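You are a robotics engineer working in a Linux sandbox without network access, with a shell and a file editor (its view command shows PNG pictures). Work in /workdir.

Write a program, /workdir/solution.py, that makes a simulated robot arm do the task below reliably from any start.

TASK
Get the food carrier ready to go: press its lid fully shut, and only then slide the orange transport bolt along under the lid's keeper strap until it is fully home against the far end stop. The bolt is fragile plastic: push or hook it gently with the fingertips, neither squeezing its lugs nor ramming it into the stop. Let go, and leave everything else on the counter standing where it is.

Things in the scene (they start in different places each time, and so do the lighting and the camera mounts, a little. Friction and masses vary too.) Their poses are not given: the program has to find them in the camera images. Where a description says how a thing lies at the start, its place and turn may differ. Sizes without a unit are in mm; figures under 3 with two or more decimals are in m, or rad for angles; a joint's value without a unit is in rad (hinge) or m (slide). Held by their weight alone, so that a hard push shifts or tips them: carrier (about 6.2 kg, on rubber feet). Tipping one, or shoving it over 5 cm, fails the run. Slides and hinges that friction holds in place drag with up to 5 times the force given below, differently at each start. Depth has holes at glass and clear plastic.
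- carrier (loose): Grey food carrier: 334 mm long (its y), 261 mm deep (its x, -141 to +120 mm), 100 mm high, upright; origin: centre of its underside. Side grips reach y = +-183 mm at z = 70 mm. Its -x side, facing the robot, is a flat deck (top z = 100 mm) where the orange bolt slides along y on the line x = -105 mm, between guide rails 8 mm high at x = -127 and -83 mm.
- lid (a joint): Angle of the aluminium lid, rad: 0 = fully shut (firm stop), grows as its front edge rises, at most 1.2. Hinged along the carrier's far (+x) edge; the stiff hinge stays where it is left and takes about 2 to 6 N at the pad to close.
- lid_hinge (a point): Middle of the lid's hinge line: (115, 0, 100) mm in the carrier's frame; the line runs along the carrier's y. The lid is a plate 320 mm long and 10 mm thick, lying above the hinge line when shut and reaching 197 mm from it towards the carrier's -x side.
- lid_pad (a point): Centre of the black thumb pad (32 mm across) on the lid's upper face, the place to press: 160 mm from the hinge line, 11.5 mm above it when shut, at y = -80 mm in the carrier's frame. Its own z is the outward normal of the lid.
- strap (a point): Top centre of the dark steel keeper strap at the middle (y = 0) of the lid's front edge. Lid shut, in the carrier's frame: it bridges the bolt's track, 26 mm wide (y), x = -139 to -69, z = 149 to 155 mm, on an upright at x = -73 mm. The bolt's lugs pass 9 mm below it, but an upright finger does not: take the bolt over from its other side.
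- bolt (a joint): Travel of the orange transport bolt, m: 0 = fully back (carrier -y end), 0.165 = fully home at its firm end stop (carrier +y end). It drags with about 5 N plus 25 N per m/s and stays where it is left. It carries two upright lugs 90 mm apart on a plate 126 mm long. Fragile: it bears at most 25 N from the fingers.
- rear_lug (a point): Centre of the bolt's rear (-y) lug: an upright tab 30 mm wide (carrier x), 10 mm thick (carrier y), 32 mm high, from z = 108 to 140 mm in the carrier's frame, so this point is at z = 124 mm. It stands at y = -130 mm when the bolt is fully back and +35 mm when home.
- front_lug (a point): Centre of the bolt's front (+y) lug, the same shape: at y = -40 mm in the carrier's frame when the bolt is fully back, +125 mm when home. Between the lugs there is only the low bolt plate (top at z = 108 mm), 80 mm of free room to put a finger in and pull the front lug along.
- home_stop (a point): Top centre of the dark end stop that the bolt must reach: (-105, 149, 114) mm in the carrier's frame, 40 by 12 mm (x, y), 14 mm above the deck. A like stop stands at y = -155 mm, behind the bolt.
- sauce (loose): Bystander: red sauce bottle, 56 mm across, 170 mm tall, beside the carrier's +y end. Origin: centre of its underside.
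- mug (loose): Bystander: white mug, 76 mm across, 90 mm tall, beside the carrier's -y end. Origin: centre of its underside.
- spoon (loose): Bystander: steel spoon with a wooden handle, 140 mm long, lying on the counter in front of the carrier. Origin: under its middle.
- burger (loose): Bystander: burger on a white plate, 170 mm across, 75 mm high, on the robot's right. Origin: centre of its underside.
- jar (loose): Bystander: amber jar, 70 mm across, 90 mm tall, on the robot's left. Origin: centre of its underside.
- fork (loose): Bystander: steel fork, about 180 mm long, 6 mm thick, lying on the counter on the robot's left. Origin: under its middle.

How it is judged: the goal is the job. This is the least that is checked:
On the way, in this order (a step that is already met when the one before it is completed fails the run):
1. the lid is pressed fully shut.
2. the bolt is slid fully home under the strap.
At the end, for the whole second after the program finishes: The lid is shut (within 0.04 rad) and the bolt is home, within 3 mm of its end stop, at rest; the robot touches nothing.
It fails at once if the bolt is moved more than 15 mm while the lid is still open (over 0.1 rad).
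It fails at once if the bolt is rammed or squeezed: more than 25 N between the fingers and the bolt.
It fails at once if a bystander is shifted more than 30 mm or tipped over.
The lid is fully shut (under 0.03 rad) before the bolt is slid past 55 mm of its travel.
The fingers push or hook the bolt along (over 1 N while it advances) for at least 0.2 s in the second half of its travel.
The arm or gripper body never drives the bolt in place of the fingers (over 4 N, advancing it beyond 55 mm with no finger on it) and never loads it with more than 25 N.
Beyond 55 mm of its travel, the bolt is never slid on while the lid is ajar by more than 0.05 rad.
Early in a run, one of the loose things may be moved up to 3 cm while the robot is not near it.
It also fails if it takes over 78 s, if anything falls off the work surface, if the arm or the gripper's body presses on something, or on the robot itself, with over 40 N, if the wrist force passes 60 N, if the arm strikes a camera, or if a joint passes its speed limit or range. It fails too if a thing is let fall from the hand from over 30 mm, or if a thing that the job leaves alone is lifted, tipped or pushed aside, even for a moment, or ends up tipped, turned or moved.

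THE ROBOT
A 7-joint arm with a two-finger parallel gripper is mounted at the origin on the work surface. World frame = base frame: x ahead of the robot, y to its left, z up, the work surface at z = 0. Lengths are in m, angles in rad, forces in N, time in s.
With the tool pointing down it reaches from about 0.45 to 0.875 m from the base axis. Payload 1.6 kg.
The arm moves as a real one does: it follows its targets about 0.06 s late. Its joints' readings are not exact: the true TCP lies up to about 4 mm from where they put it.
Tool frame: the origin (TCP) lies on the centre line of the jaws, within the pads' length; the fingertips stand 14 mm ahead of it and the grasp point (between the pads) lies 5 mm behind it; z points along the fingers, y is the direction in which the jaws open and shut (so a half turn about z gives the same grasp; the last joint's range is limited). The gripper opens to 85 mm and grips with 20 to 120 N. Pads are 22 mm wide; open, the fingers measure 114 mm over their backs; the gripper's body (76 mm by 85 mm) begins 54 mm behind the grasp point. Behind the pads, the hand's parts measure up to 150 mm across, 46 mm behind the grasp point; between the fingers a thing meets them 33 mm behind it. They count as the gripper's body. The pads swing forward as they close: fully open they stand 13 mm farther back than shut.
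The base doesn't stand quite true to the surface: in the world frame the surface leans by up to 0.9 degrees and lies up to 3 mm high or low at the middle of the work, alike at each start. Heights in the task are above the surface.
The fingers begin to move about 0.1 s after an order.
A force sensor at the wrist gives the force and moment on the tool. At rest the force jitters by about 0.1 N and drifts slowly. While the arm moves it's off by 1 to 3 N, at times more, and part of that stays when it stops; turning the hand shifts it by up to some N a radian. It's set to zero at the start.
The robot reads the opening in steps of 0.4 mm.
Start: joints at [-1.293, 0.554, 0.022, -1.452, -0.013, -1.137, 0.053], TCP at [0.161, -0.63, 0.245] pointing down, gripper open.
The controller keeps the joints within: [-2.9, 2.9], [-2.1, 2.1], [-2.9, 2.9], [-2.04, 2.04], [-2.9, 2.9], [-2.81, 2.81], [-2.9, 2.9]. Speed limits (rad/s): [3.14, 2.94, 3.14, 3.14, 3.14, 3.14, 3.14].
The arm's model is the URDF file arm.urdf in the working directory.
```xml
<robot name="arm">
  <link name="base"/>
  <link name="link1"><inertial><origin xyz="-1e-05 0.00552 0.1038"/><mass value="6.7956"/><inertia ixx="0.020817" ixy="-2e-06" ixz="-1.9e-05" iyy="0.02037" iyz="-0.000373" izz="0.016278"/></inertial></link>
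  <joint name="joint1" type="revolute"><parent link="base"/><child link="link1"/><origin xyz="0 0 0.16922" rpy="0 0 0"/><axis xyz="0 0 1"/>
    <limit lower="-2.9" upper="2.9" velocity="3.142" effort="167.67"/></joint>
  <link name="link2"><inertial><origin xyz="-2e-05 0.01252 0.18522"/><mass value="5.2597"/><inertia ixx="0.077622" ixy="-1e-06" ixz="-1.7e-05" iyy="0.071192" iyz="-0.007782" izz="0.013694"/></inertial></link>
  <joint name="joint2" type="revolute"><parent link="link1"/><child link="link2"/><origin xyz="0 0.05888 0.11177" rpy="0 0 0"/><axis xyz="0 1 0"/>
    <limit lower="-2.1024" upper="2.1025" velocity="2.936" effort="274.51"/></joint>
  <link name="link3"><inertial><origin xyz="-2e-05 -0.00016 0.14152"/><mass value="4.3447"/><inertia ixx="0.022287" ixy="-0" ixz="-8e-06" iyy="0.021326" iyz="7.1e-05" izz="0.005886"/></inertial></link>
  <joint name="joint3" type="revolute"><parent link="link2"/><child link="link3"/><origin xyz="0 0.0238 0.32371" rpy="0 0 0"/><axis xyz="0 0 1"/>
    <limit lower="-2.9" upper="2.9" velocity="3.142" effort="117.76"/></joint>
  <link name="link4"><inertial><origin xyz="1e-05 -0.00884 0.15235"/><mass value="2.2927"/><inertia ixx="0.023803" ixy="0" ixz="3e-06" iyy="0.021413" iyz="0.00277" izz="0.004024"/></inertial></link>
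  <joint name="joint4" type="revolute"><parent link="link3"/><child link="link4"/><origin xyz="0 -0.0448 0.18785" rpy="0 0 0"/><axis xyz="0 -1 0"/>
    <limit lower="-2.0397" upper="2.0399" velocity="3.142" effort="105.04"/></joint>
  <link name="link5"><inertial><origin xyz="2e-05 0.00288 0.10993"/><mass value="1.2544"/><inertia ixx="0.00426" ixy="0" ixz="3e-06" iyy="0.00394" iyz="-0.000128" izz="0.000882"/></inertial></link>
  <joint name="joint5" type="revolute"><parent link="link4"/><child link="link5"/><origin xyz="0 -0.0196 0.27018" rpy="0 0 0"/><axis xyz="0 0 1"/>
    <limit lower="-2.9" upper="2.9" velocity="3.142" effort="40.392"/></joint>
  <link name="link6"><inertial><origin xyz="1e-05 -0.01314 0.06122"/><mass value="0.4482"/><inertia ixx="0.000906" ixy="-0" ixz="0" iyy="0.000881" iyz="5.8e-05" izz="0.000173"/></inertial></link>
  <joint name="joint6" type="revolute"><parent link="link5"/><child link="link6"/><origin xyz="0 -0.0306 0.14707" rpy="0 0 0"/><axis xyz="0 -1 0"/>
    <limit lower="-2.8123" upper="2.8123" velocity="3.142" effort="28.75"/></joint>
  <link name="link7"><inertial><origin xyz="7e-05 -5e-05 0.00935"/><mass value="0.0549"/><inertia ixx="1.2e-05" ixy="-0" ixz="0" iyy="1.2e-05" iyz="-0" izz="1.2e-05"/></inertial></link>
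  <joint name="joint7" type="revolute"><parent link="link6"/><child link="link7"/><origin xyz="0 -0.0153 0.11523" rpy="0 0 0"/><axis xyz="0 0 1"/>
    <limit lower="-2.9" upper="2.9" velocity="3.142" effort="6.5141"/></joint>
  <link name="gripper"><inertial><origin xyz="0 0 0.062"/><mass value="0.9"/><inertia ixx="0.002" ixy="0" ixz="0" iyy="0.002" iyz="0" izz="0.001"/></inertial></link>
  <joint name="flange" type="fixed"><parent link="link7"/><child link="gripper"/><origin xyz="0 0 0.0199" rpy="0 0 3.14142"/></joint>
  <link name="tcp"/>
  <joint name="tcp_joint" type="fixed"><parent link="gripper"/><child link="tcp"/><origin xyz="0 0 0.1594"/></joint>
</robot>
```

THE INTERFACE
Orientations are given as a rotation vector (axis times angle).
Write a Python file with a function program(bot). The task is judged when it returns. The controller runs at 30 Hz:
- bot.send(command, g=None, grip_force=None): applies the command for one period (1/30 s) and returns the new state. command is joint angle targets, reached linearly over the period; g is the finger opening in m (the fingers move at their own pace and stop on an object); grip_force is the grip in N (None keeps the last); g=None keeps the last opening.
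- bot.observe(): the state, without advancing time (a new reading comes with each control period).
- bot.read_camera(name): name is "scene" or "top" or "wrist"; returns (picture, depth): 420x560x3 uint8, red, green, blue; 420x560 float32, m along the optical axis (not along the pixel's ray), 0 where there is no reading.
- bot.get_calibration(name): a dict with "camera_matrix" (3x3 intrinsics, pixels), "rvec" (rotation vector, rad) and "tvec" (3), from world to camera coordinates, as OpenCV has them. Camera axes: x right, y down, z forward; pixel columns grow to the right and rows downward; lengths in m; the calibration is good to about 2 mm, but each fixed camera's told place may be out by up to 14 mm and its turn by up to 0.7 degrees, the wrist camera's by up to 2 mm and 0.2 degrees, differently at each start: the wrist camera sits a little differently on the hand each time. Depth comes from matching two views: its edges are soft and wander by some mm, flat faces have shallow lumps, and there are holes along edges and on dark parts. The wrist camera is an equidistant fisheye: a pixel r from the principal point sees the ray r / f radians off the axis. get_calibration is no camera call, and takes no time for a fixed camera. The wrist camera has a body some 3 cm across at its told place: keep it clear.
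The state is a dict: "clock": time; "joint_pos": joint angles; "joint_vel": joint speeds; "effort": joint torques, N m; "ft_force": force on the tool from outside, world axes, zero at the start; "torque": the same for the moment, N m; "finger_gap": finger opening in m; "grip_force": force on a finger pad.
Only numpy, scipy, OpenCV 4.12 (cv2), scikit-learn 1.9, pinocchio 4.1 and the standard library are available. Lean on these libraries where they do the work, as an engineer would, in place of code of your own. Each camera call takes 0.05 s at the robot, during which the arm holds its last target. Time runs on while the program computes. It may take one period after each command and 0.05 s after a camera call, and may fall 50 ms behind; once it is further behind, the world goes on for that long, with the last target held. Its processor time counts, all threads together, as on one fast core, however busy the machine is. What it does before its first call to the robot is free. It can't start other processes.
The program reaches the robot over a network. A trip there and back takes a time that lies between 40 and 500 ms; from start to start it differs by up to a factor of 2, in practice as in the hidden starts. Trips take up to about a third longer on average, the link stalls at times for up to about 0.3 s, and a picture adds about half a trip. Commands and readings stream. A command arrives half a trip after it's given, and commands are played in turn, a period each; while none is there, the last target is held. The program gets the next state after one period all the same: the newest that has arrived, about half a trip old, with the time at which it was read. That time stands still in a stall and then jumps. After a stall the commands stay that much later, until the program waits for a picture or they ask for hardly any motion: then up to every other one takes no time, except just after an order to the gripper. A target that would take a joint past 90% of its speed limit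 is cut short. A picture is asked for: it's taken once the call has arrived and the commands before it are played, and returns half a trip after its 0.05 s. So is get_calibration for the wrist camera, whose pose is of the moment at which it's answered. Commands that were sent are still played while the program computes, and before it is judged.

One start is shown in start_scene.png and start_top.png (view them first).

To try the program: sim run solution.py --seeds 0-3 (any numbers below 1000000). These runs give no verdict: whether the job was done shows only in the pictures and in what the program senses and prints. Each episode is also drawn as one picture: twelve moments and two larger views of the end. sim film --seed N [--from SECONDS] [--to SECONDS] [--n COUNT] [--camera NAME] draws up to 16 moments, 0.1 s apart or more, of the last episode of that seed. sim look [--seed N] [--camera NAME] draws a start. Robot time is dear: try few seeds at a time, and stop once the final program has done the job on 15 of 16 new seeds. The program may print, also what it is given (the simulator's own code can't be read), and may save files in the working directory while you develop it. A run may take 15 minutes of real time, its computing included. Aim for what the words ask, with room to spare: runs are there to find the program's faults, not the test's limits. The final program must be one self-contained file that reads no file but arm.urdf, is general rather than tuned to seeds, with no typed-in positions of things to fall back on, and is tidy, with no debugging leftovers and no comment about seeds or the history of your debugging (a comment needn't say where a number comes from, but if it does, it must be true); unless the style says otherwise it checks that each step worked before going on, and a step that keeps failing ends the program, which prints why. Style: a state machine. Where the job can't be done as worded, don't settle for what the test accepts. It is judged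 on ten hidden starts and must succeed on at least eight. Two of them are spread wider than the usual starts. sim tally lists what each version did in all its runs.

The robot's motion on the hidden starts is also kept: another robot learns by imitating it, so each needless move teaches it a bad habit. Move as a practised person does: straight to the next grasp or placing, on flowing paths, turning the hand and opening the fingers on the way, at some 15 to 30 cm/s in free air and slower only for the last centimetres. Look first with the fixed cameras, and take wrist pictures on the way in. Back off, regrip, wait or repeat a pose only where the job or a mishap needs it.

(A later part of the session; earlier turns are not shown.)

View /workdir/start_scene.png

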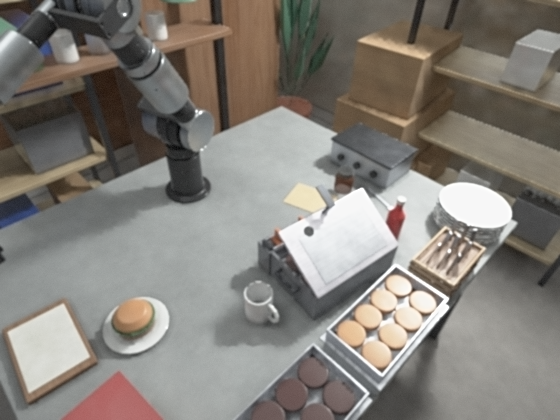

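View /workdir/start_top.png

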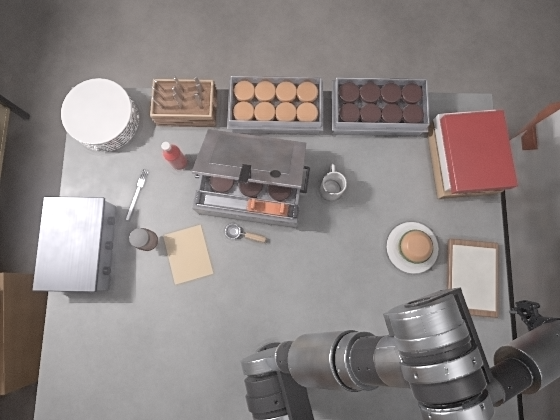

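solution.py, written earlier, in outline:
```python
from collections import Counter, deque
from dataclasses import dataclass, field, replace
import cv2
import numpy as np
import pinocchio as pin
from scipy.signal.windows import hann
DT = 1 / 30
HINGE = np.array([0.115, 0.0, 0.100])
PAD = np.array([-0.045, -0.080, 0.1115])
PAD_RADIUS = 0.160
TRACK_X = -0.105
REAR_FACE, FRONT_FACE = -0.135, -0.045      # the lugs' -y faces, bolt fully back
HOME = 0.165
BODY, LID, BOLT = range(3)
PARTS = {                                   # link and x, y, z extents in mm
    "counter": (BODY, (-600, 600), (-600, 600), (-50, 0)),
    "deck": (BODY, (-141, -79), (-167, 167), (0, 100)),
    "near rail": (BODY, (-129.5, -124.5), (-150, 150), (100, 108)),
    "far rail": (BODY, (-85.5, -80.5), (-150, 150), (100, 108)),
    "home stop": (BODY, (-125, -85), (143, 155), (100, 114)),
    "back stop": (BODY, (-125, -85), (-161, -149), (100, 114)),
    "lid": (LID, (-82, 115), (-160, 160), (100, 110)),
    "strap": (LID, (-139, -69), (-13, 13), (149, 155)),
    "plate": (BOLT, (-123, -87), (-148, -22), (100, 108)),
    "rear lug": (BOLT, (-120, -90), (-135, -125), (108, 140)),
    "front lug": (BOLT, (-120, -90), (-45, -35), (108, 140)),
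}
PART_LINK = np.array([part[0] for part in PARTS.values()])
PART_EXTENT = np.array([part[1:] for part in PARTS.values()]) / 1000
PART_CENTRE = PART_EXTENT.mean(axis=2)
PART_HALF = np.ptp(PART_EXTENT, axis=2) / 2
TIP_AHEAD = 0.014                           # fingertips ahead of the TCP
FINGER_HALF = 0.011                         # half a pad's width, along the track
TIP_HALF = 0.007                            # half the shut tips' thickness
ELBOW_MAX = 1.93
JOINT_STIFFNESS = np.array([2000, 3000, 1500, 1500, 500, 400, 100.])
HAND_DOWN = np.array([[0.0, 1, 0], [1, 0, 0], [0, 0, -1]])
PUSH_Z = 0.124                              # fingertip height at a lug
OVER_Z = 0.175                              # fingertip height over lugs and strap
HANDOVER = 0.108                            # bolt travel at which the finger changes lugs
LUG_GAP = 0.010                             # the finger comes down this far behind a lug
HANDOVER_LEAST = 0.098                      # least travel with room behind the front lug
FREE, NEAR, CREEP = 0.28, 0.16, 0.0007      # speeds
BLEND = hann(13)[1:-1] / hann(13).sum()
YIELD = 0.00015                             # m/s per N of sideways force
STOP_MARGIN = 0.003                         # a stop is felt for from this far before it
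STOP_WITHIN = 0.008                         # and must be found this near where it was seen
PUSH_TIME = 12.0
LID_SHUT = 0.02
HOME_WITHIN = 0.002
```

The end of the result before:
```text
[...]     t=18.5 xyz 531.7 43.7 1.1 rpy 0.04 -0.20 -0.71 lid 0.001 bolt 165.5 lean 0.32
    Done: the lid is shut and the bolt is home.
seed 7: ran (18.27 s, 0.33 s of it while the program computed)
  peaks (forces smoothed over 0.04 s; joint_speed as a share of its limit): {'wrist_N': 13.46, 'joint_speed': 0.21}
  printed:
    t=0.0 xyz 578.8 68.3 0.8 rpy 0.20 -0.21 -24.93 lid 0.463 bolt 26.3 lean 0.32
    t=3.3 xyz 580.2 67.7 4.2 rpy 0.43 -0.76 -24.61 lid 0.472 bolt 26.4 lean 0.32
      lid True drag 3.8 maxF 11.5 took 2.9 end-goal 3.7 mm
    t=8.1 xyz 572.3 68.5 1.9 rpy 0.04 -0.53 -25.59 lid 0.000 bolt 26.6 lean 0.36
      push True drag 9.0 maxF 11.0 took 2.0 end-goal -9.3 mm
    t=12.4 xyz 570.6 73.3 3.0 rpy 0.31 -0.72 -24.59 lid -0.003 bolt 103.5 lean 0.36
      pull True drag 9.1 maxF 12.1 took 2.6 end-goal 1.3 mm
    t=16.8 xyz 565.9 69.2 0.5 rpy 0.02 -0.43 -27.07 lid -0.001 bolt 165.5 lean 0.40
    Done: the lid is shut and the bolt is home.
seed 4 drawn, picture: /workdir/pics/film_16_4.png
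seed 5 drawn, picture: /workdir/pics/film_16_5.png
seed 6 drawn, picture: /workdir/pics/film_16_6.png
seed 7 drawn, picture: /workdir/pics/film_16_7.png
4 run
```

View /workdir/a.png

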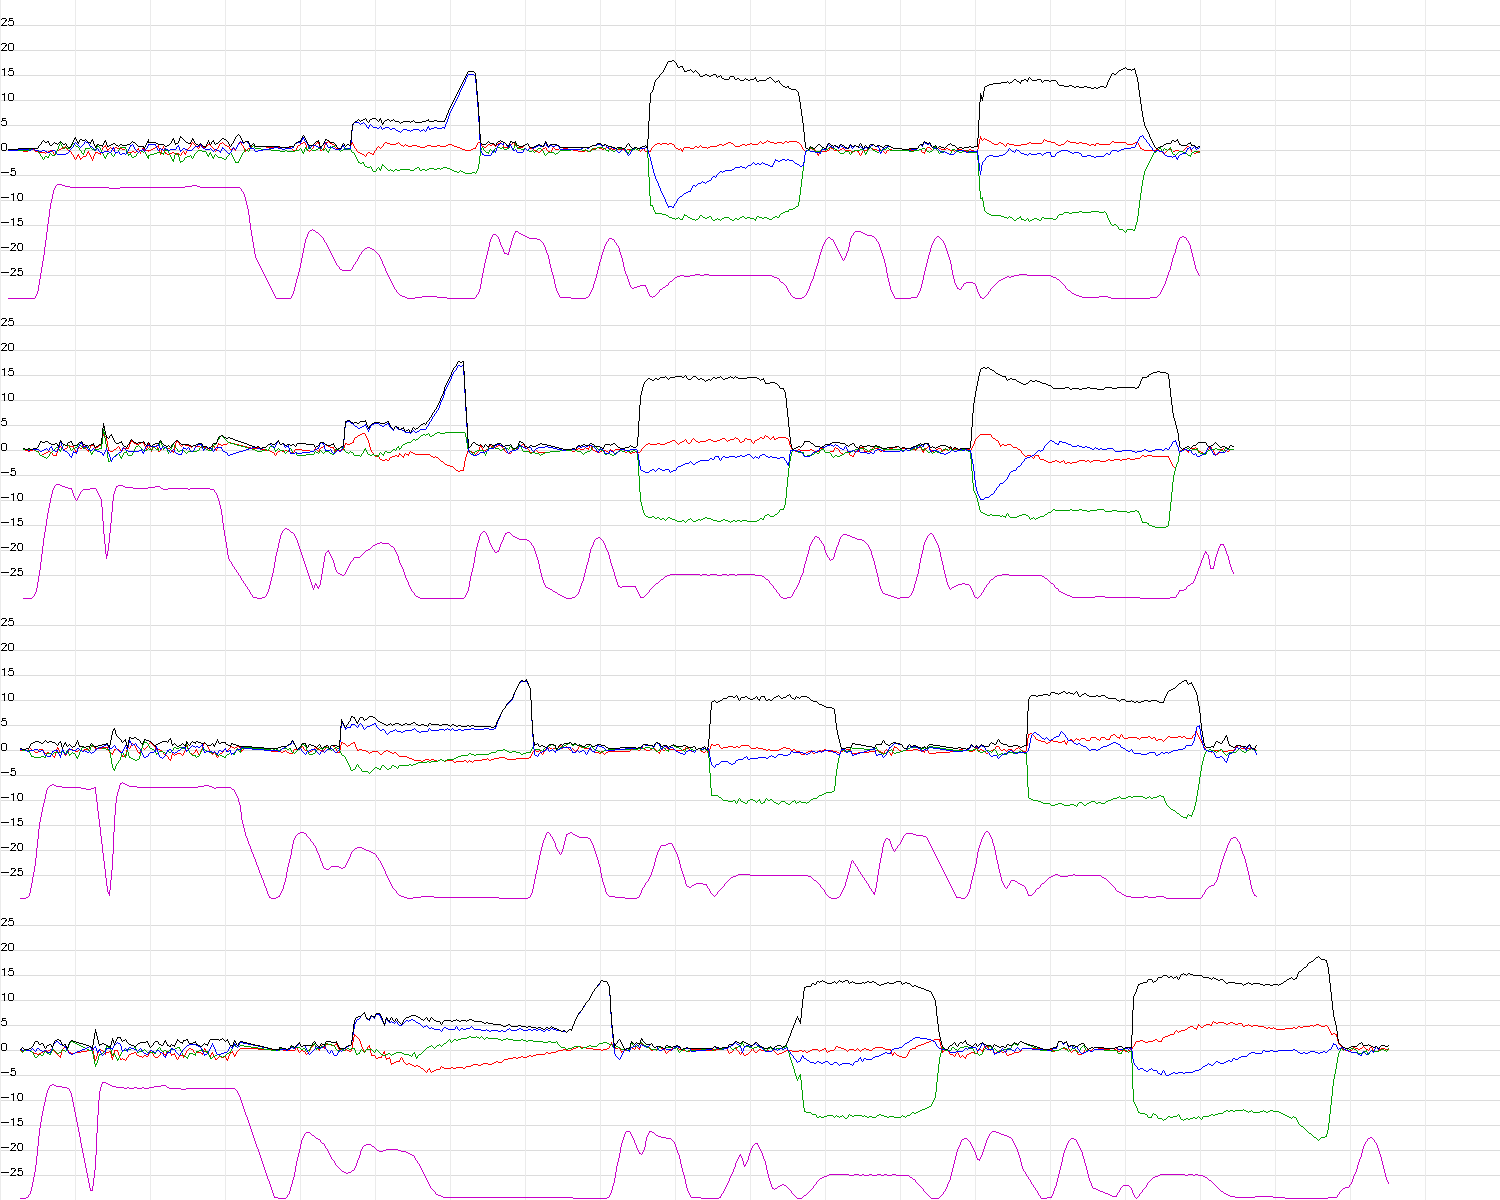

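```bash
cd /workdir; cat > an.py <<'E'
import pickle,glob,numpy as np,base,pinocchio as pin
np.set_printoptions(precision=2,suppress=True,linewidth=170)
X=[];Y=[]
for f in sorted(glob.glob('data/s_*')):
    LOG,PICS,_=pickle.load(open(f,'rb'));R=PICS[2][:3,:3]
    for i in range(10,len(LOG)-3):
        l=LOG[i]
        if l[0] in('lid','pull') and np.linalg.norm(base.fk(l[2]).translation-base.fk(LOG[i-8][2]).translation)<.0012:
            J=pin.computeFrameJacobian(base.MODEL,base.DATA,l[3],base.TCP,pin.LOCAL_WORLD_ALIGNED)
            X.append(J[:3].T@l[4]+np.zeros(7));Y.append(l[3]-LOG[i-4][2])
    n=[i for i,l in enumerate(LOG) if l[0]=='push'][0]
    if f==sorted(glob.glob('data/s_*'))[0]:
      for l in LOG[n-2:n+40]:
        print('%.2f'%l[1],(base.fk(l[2]).translation-PICS[2][:3,3])@R*1e3,(base.fk(l[3]).translation-PICS[2][:3,3])@R*1e3,l[4]@R,l[5]@R)
X=np.array(X);Y=np.array(Y)
import cv2
ims=[]
for j in range(7):
    k=(X[:,j]@X[:,j])/(X[:,j]@Y[:,j]);print(j,k,np.ptp(X[:,j]),(Y[:,j]-X[:,j]/k).std()*1e3,np.polyfit(X[:,j],Y[:,j]*1e3,1))
E
python3 an.py
cat > v6.py <<'E'
from solution import *
import pickle,glob
rows=[]
fs=sorted(glob.glob('data/s_*'))
for f in fs[1:4:2]:
    _,_,V=pickle.load(open(f,'rb'));ims=[]
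    for P,eye,a,b in V[1:]:
        c=Carrier(pin.SE3(b[0]),b[1],b[2]);P=P.astype(float);L=c.local(P);m=(abs(L[:,:2])<.3).all(1);P=P[m];L=L[m]
        r,_,k=model_distance(c,P,eye)
        im=np.zeros((900,600,3),'u1');u=((L[:,0]+.22)*1900).astype(int);v=((.23-L[:,1])*1900).astype(int);m=(u>=0)&(u<598)&(v>=0)&(v<898)
        col=cv2.applyColorMap(np.clip(128+r*128/.004,0,255).astype('u1')[:,None],cv2.COLORMAP_TURBO)[:,0]
        for du in(0,1,2):
          for dv in(0,1,2): im[v[m]+dv,u[m]+du]=col[m]
        for (x0,x1),(y0,y1),_ in PART_EXTENT[1:6]: cv2.rectangle(im,(int((x0+.22)*1900),int((.23-y0)*1900)),(int((x1+.22)*1900),int((.23-y1)*1900)),(255,255,255))
        ims.append(im)
    rows.append(np.hstack(ims))
cv2.imwrite('a.png',np.vstack(rows))
E
python3 v6.py
```

View /workdir/a.png

```text
8.03 [-106.17 -145.52  151.76] [-105.01 -146.03  165.34] [0.12 0.57 0.77] [-0.04 -0.14  0.04]
8.07 [-106.25 -145.36  147.14] [-105.29 -145.8   160.07] [0.35 0.04 1.02] [-0.03 -0.14  0.04]
8.11 [-106.32 -145.19  142.56] [-105.6  -145.62  155.3 ] [ 0.62 -0.27  0.37] [-0.02 -0.14  0.03]
8.13 [-106.39 -144.98  138.18] [-105.86 -145.49  151.57] [0.26 0.17 0.6 ] [-0.02 -0.16  0.04]
8.18 [-106.46 -144.7   134.18] [-106.26 -145.28  145.31] [ 0.02 -0.33  0.29] [-0.04 -0.16  0.06]
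8.21 [-106.51 -144.32  130.76] [-106.54 -145.11  140.45] [-0.2  -0.1   0.23] [-0.05 -0.16  0.05]
8.24 [-106.56 -143.81  128.06] [-106.8  -144.91  135.88] [ 0.01  0.35 -0.43] [-0.03 -0.16  0.05]
8.28 [-106.59 -143.16  126.13] [-107.03 -144.65  131.79] [ 0.01  0.38 -0.4 ] [-0.04 -0.17  0.05]
8.30 [-106.61 -142.38  124.93] [-107.2  -144.39  129.14] [0.02 0.26 0.28] [-0.04 -0.17  0.05]
8.33 [-106.62 -141.49  124.3 ] [-107.37 -143.95  126.29] [-0.1   0.22  0.05] [-0.04 -0.16  0.04]
8.38 [-106.62 -140.54  124.05] [-107.47 -143.21  123.92] [ 0.11 -0.65 -1.  ] [-0.05 -0.18  0.07]
8.41 [-106.62 -139.55  124.  ] [-107.42 -142.48  122.96] [-0.    0.1  -0.74] [-0.03 -0.19  0.04]
8.43 [-106.62 -138.55  124.  ] [-107.3  -141.84  122.71] [ 0.14 -0.15  0.15] [-0.03 -0.17  0.04]
8.47 [-106.62 -137.55  124.  ] [-107.21 -140.7   122.72] [0.22 0.25 0.48] [-0.03 -0.18  0.04]
8.51 [-106.62 -136.55  124.  ] [-107.24 -139.74  122.84] [-0.09 -0.16  0.29] [-0.05 -0.18  0.05]
8.54 [-106.62 -135.55  124.  ] [-107.31 -138.63  123.  ] [-0.2   0.45  0.32] [-0.03 -0.15  0.04]
8.57 [-106.62 -134.55  124.  ] [-107.37 -137.49  123.17] [0.33 0.39 0.35] [-0.03 -0.17  0.04]
8.60 [-106.62 -133.55  124.  ] [-107.41 -136.66  123.29] [-0.35  0.48  0.56] [-0.04 -0.14  0.05]
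8.63 [-106.62 -132.55  124.  ] [-107.34 -135.57  123.45] [-0.06  0.23  0.25] [-0.03 -0.16  0.04]
8.67 [-106.62 -131.55  124.  ] [-107.32 -135.24  123.59] [ -0.32 -11.07  -1.8 ] [-1.97 -0.14  0.47]
8.70 [-106.62 -130.54  124.  ] [-107.35 -135.23  123.65] [  0.55 -11.19  -3.46] [-2.03 -0.34  0.46]
8.74 [-106.62 -129.48  124.  ] [-107.39 -135.03  123.71] [  1.11 -12.62  -5.51] [-2.27 -0.56  0.5 ]
8.78 [-106.62 -128.35  124.  ] [-107.39 -134.58  123.75] [  1.29 -12.76  -6.85] [-2.31 -0.61  0.51]
8.81 [-106.62 -127.08  123.99] [-107.39 -133.91  123.78] [  1.1  -12.72  -7.96] [-2.36 -0.68  0.52]
8.83 [-106.62 -125.67  123.99] [-107.37 -133.28  123.8 ] [  1.35 -12.93  -8.61] [-2.38 -0.74  0.53]
8.88 [-106.62 -124.08  123.97] [-107.35 -132.09  123.84] [  1.37 -12.99 -10.06] [-2.4  -0.82  0.54]
8.91 [-106.62 -122.35  123.96] [-107.34 -131.    123.88] [  1.09 -13.36 -11.57] [-2.43 -0.83  0.54]
8.93 [-106.61 -120.48  123.93] [-107.33 -130.04  123.88] [  1.29 -13.57 -11.36] [-2.47 -0.87  0.53]
8.97 [-106.61 -118.54  123.9 ] [-107.29 -128.11  123.86] [  1.16 -13.79 -11.41] [-2.5  -0.84  0.54]
9.01 [-106.6  -116.55  123.86] [-107.26 -126.37  123.83] [  0.58 -13.85 -10.65] [-2.51 -0.72  0.54]
9.04 [-106.6  -114.55  123.82] [-107.21 -124.5   123.8 ] [  0.19 -13.46  -9.65] [-2.49 -0.61  0.54]
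9.07 [-106.59 -112.55  123.77] [-107.2  -123.05  123.79] [  0.38 -13.87  -9.36] [-2.5  -0.64  0.55]
9.10 [-106.58 -110.55  123.72] [-107.17 -121.05  123.77] [ -0.34 -13.98  -9.05] [-2.5  -0.62  0.55]
9.13 [-106.58 -108.55  123.67] [-107.14 -119.19  123.75] [  0.47 -12.94  -8.74] [-2.45 -0.62  0.54]
9.18 [-106.58 -106.55  123.61] [-107.12 -116.91  123.73] [  0.53 -13.48  -8.23] [-2.49 -0.61  0.55]
9.21 [-106.57 -104.55  123.56] [-107.09 -114.99  123.71] [  0.38 -13.69  -8.28] [-2.49 -0.6   0.54]
9.24 [-106.57 -102.55  123.51] [-107.06 -113.01  123.69] [  0.34 -13.83  -7.18] [-2.49 -0.58  0.54]
9.28 [-106.57 -100.55  123.46] [-107.04 -111.01  123.67] [  0.61 -14.02  -7.32] [-2.5  -0.56  0.55]
9.31 [-106.57  -98.55  123.42] [-107.   -109.    123.65] [  0.44 -13.62  -6.79] [-2.49 -0.55  0.55]
9.34 [-106.56  -96.55  123.38] [-106.98 -106.99  123.63] [  0.98 -13.13  -6.64] [-2.48 -0.54  0.55]
9.37 [-106.56  -94.55  123.33] [-106.96 -105.5   123.62] [  0.56 -13.33  -6.26] [-2.48 -0.55  0.54]
9.41 [-106.56  -92.55  123.29] [-106.93 -103.    123.59] [  0.58 -13.62  -6.68] [-2.47 -0.54  0.56]
0 2366.5097838936103 9.159063256449544 0.5139476020836349 [ 0.41 -0.15]
1 -37639.58370107858 6.868612890023929 0.7951997345727404 [-0.38 -1.06]
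2 1910.0870381736906 9.2213968238917 0.3548266815235785 [ 0.5  -0.17]
3 1461.4908459703854 5.987143844664137 0.5812188309170562 [ 0.68 -0.03]
4 550.9423276615644 4.798095331002577 0.7145705096115422 [ 1.76 -0.21]
5 1287.9133152050838 2.535764806041681 1.4251584774428572 [2.02 1.6 ]
6 -1.8138073042526005e-11 1.2549804979786856e-15 0.21062787436425864 [-3.15e+13 -7.97e-02]
```

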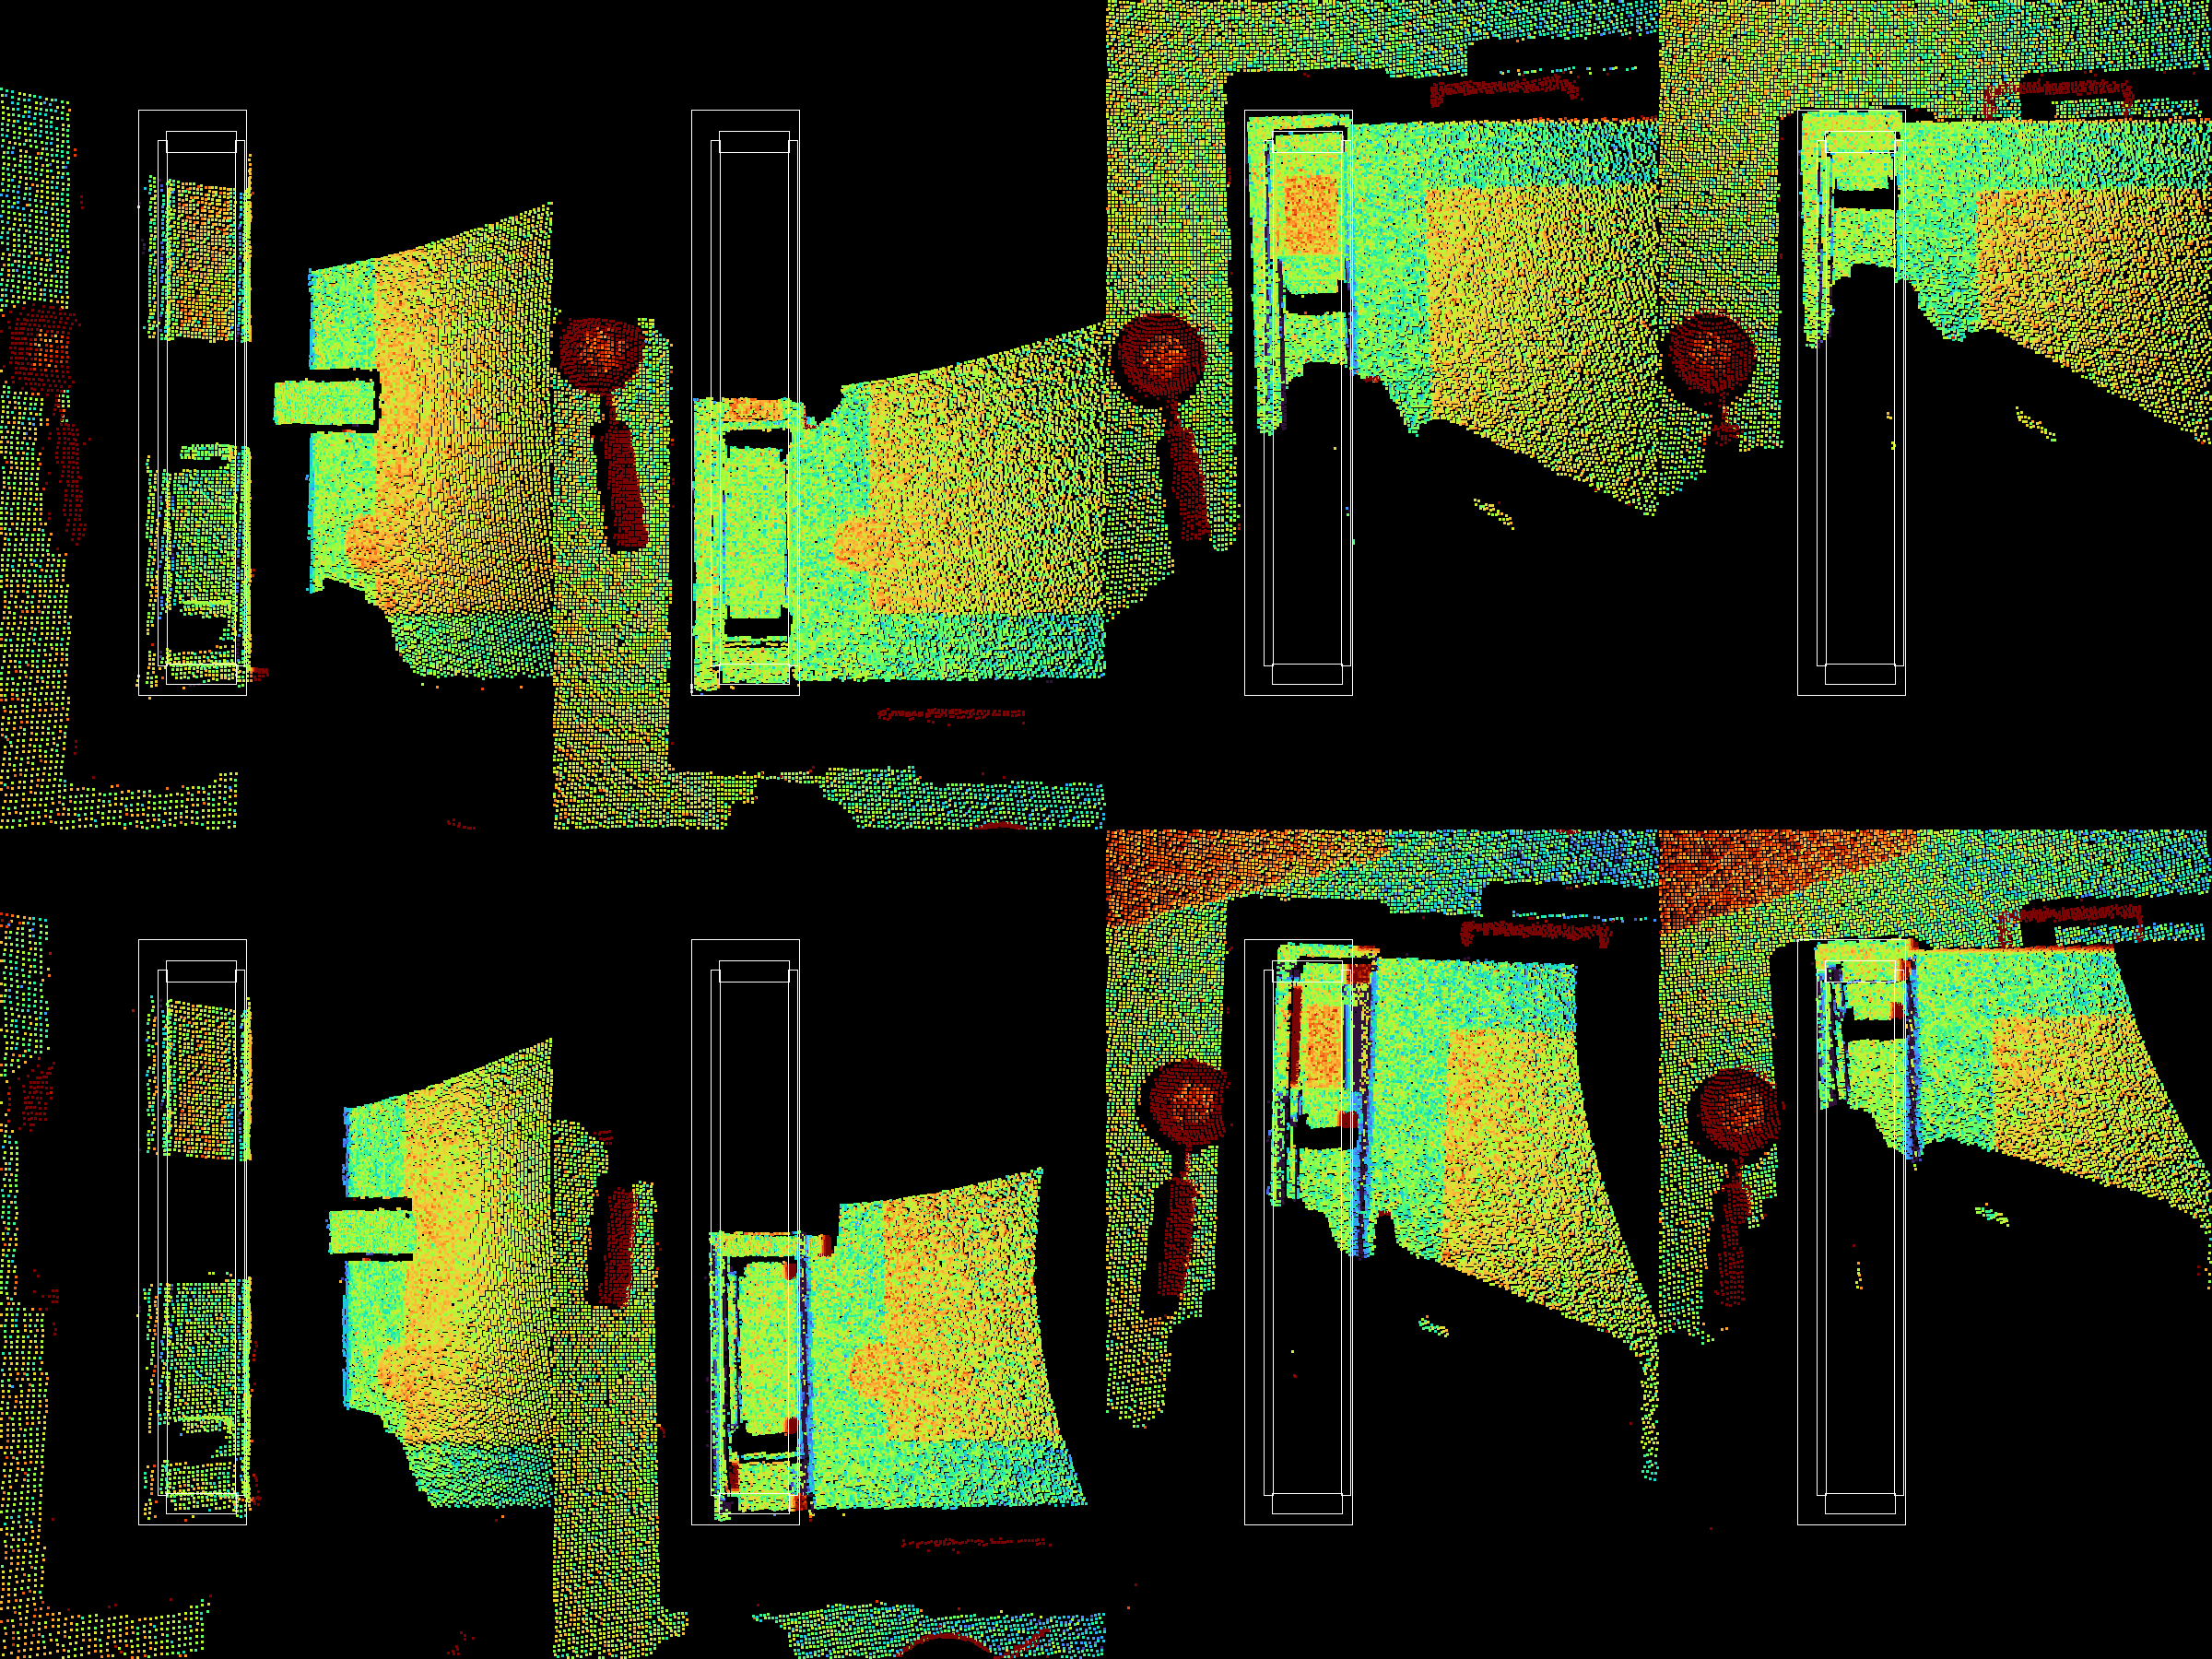

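```bash
cd /workdir; cat > v7.py <<'E'
from solution import *
import pickle,glob,base
from scipy.optimize import least_squares
np.set_printoptions(precision=4,suppress=True,linewidth=170)
ims=[]
for f in sorted(glob.glob('data/h_*')):
    o=pickle.load(open(f,'rb'));A=[];row=[]
    for rgb,d,cal,q in o['w']:
        T=camera_pose(cal);P=base.cloud(d,cal['camera_matrix'],T,True)
        m=(d>0)&(abs(P[...,2])<.012)&(P[...,0]>.15)
        v,u=np.nonzero(m);K=cal['camera_matrix'];th2=((u-K[0,2])**2+(v-K[1,2])**2)/K[0,0]**2
        A.append(np.c_[P[m],np.full(len(u),T.translation[2]),th2,d[m]][::20])
        z=cv2.applyColorMap(np.clip(128+cv2.medianBlur(P[...,2].astype('f4'),5)*128/.008,0,255).astype('u1'),cv2.COLORMAP_TURBO);z[~m]=0;row.append(z)
    ims.append(np.hstack(row));A=np.vstack(A)
    for name,cols in dict(s=[A[:,3]],sr=[A[:,3],A[:,3]*A[:,4]],sd=[A[:,3],A[:,3]*A[:,5]],d=[A[:,3]*A[:,5]],srd=[A[:,3],A[:,3]*A[:,4],A[:,3]*A[:,5]]).items():
        X=np.c_[A[:,0]-.5,A[:,1],np.ones(len(A)),np.array(cols).T]
        r=least_squares(lambda w:X@w-A[:,2],np.zeros(X.shape[1]),loss='cauchy',f_scale=.0007);print(name,r.x,np.median(abs(r.fun))*1e3)
cv2.imwrite('a.png',np.vstack(ims))
for f in sorted(glob.glob('data/s_*')):
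    _,_,V=pickle.load(open(f,'rb'));A=[]
    for P,eye,a,b in V[1:]:
        m=(abs(P[:,2])<.012)&(P[:,0]>.15);P=P[m][::5].astype(float);A.append(np.c_[P,np.full(len(P),eye[2]),np.linalg.norm(P-eye,axis=1)])
    A=np.vstack(A);X=np.c_[A[:,0]-.5,A[:,1],np.ones(len(A)),A[:,3],A[:,3]*A[:,4]]
    r=least_squares(lambda w:X@w-A[:,2],np.zeros(X.shape[1]),loss='cauchy',f_scale=.0007);print(r.x,np.median(abs(r.fun))*1e3)
E
python3 v7.py
```

View /workdir/a.png

```text
s [ 0.0026 -0.0016  0.0009 -0.0013] 0.6032078705560158
sr [ 0.0027 -0.0015  0.0009 -0.0013 -0.0002] 0.6042810324667538
sd [-0.0022 -0.0063 -0.0083  0.041  -0.0527] 0.560805763918067
d [ 0.0024 -0.0018  0.0008 -0.0029] 0.6014518199566011
srd [-0.0022 -0.0064 -0.0083  0.0411  0.0002 -0.0529] 0.5603388466836958
s [ 0.0032  0.0013  0.0009 -0.0031] 0.625797906466988
sr [ 0.0032  0.0013  0.0009 -0.0031 -0.0001] 0.6271492133346306
sd [-0.0024 -0.0048 -0.0089  0.0466 -0.0633] 0.5722098452878074
d [ 0.0027  0.0008  0.0004 -0.0052] 0.6201018633655561
srd [-0.0024 -0.0049 -0.0089  0.0466  0.0002 -0.0634] 0.5726065257759941
[ 0.0016  0.0009 -0.0035  0.0124 -0.0105] 0.7803984541091109
[ 0.0004 -0.0032 -0.0008  0.0026 -0.0016] 0.6716095478277121
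[ 0.0035  0.0002 -0.0025  0.01    0.0007] 0.8761299065512176
[ 0.0017  0.0007 -0.0026  0.0193 -0.0124] 0.7181089282264448
```

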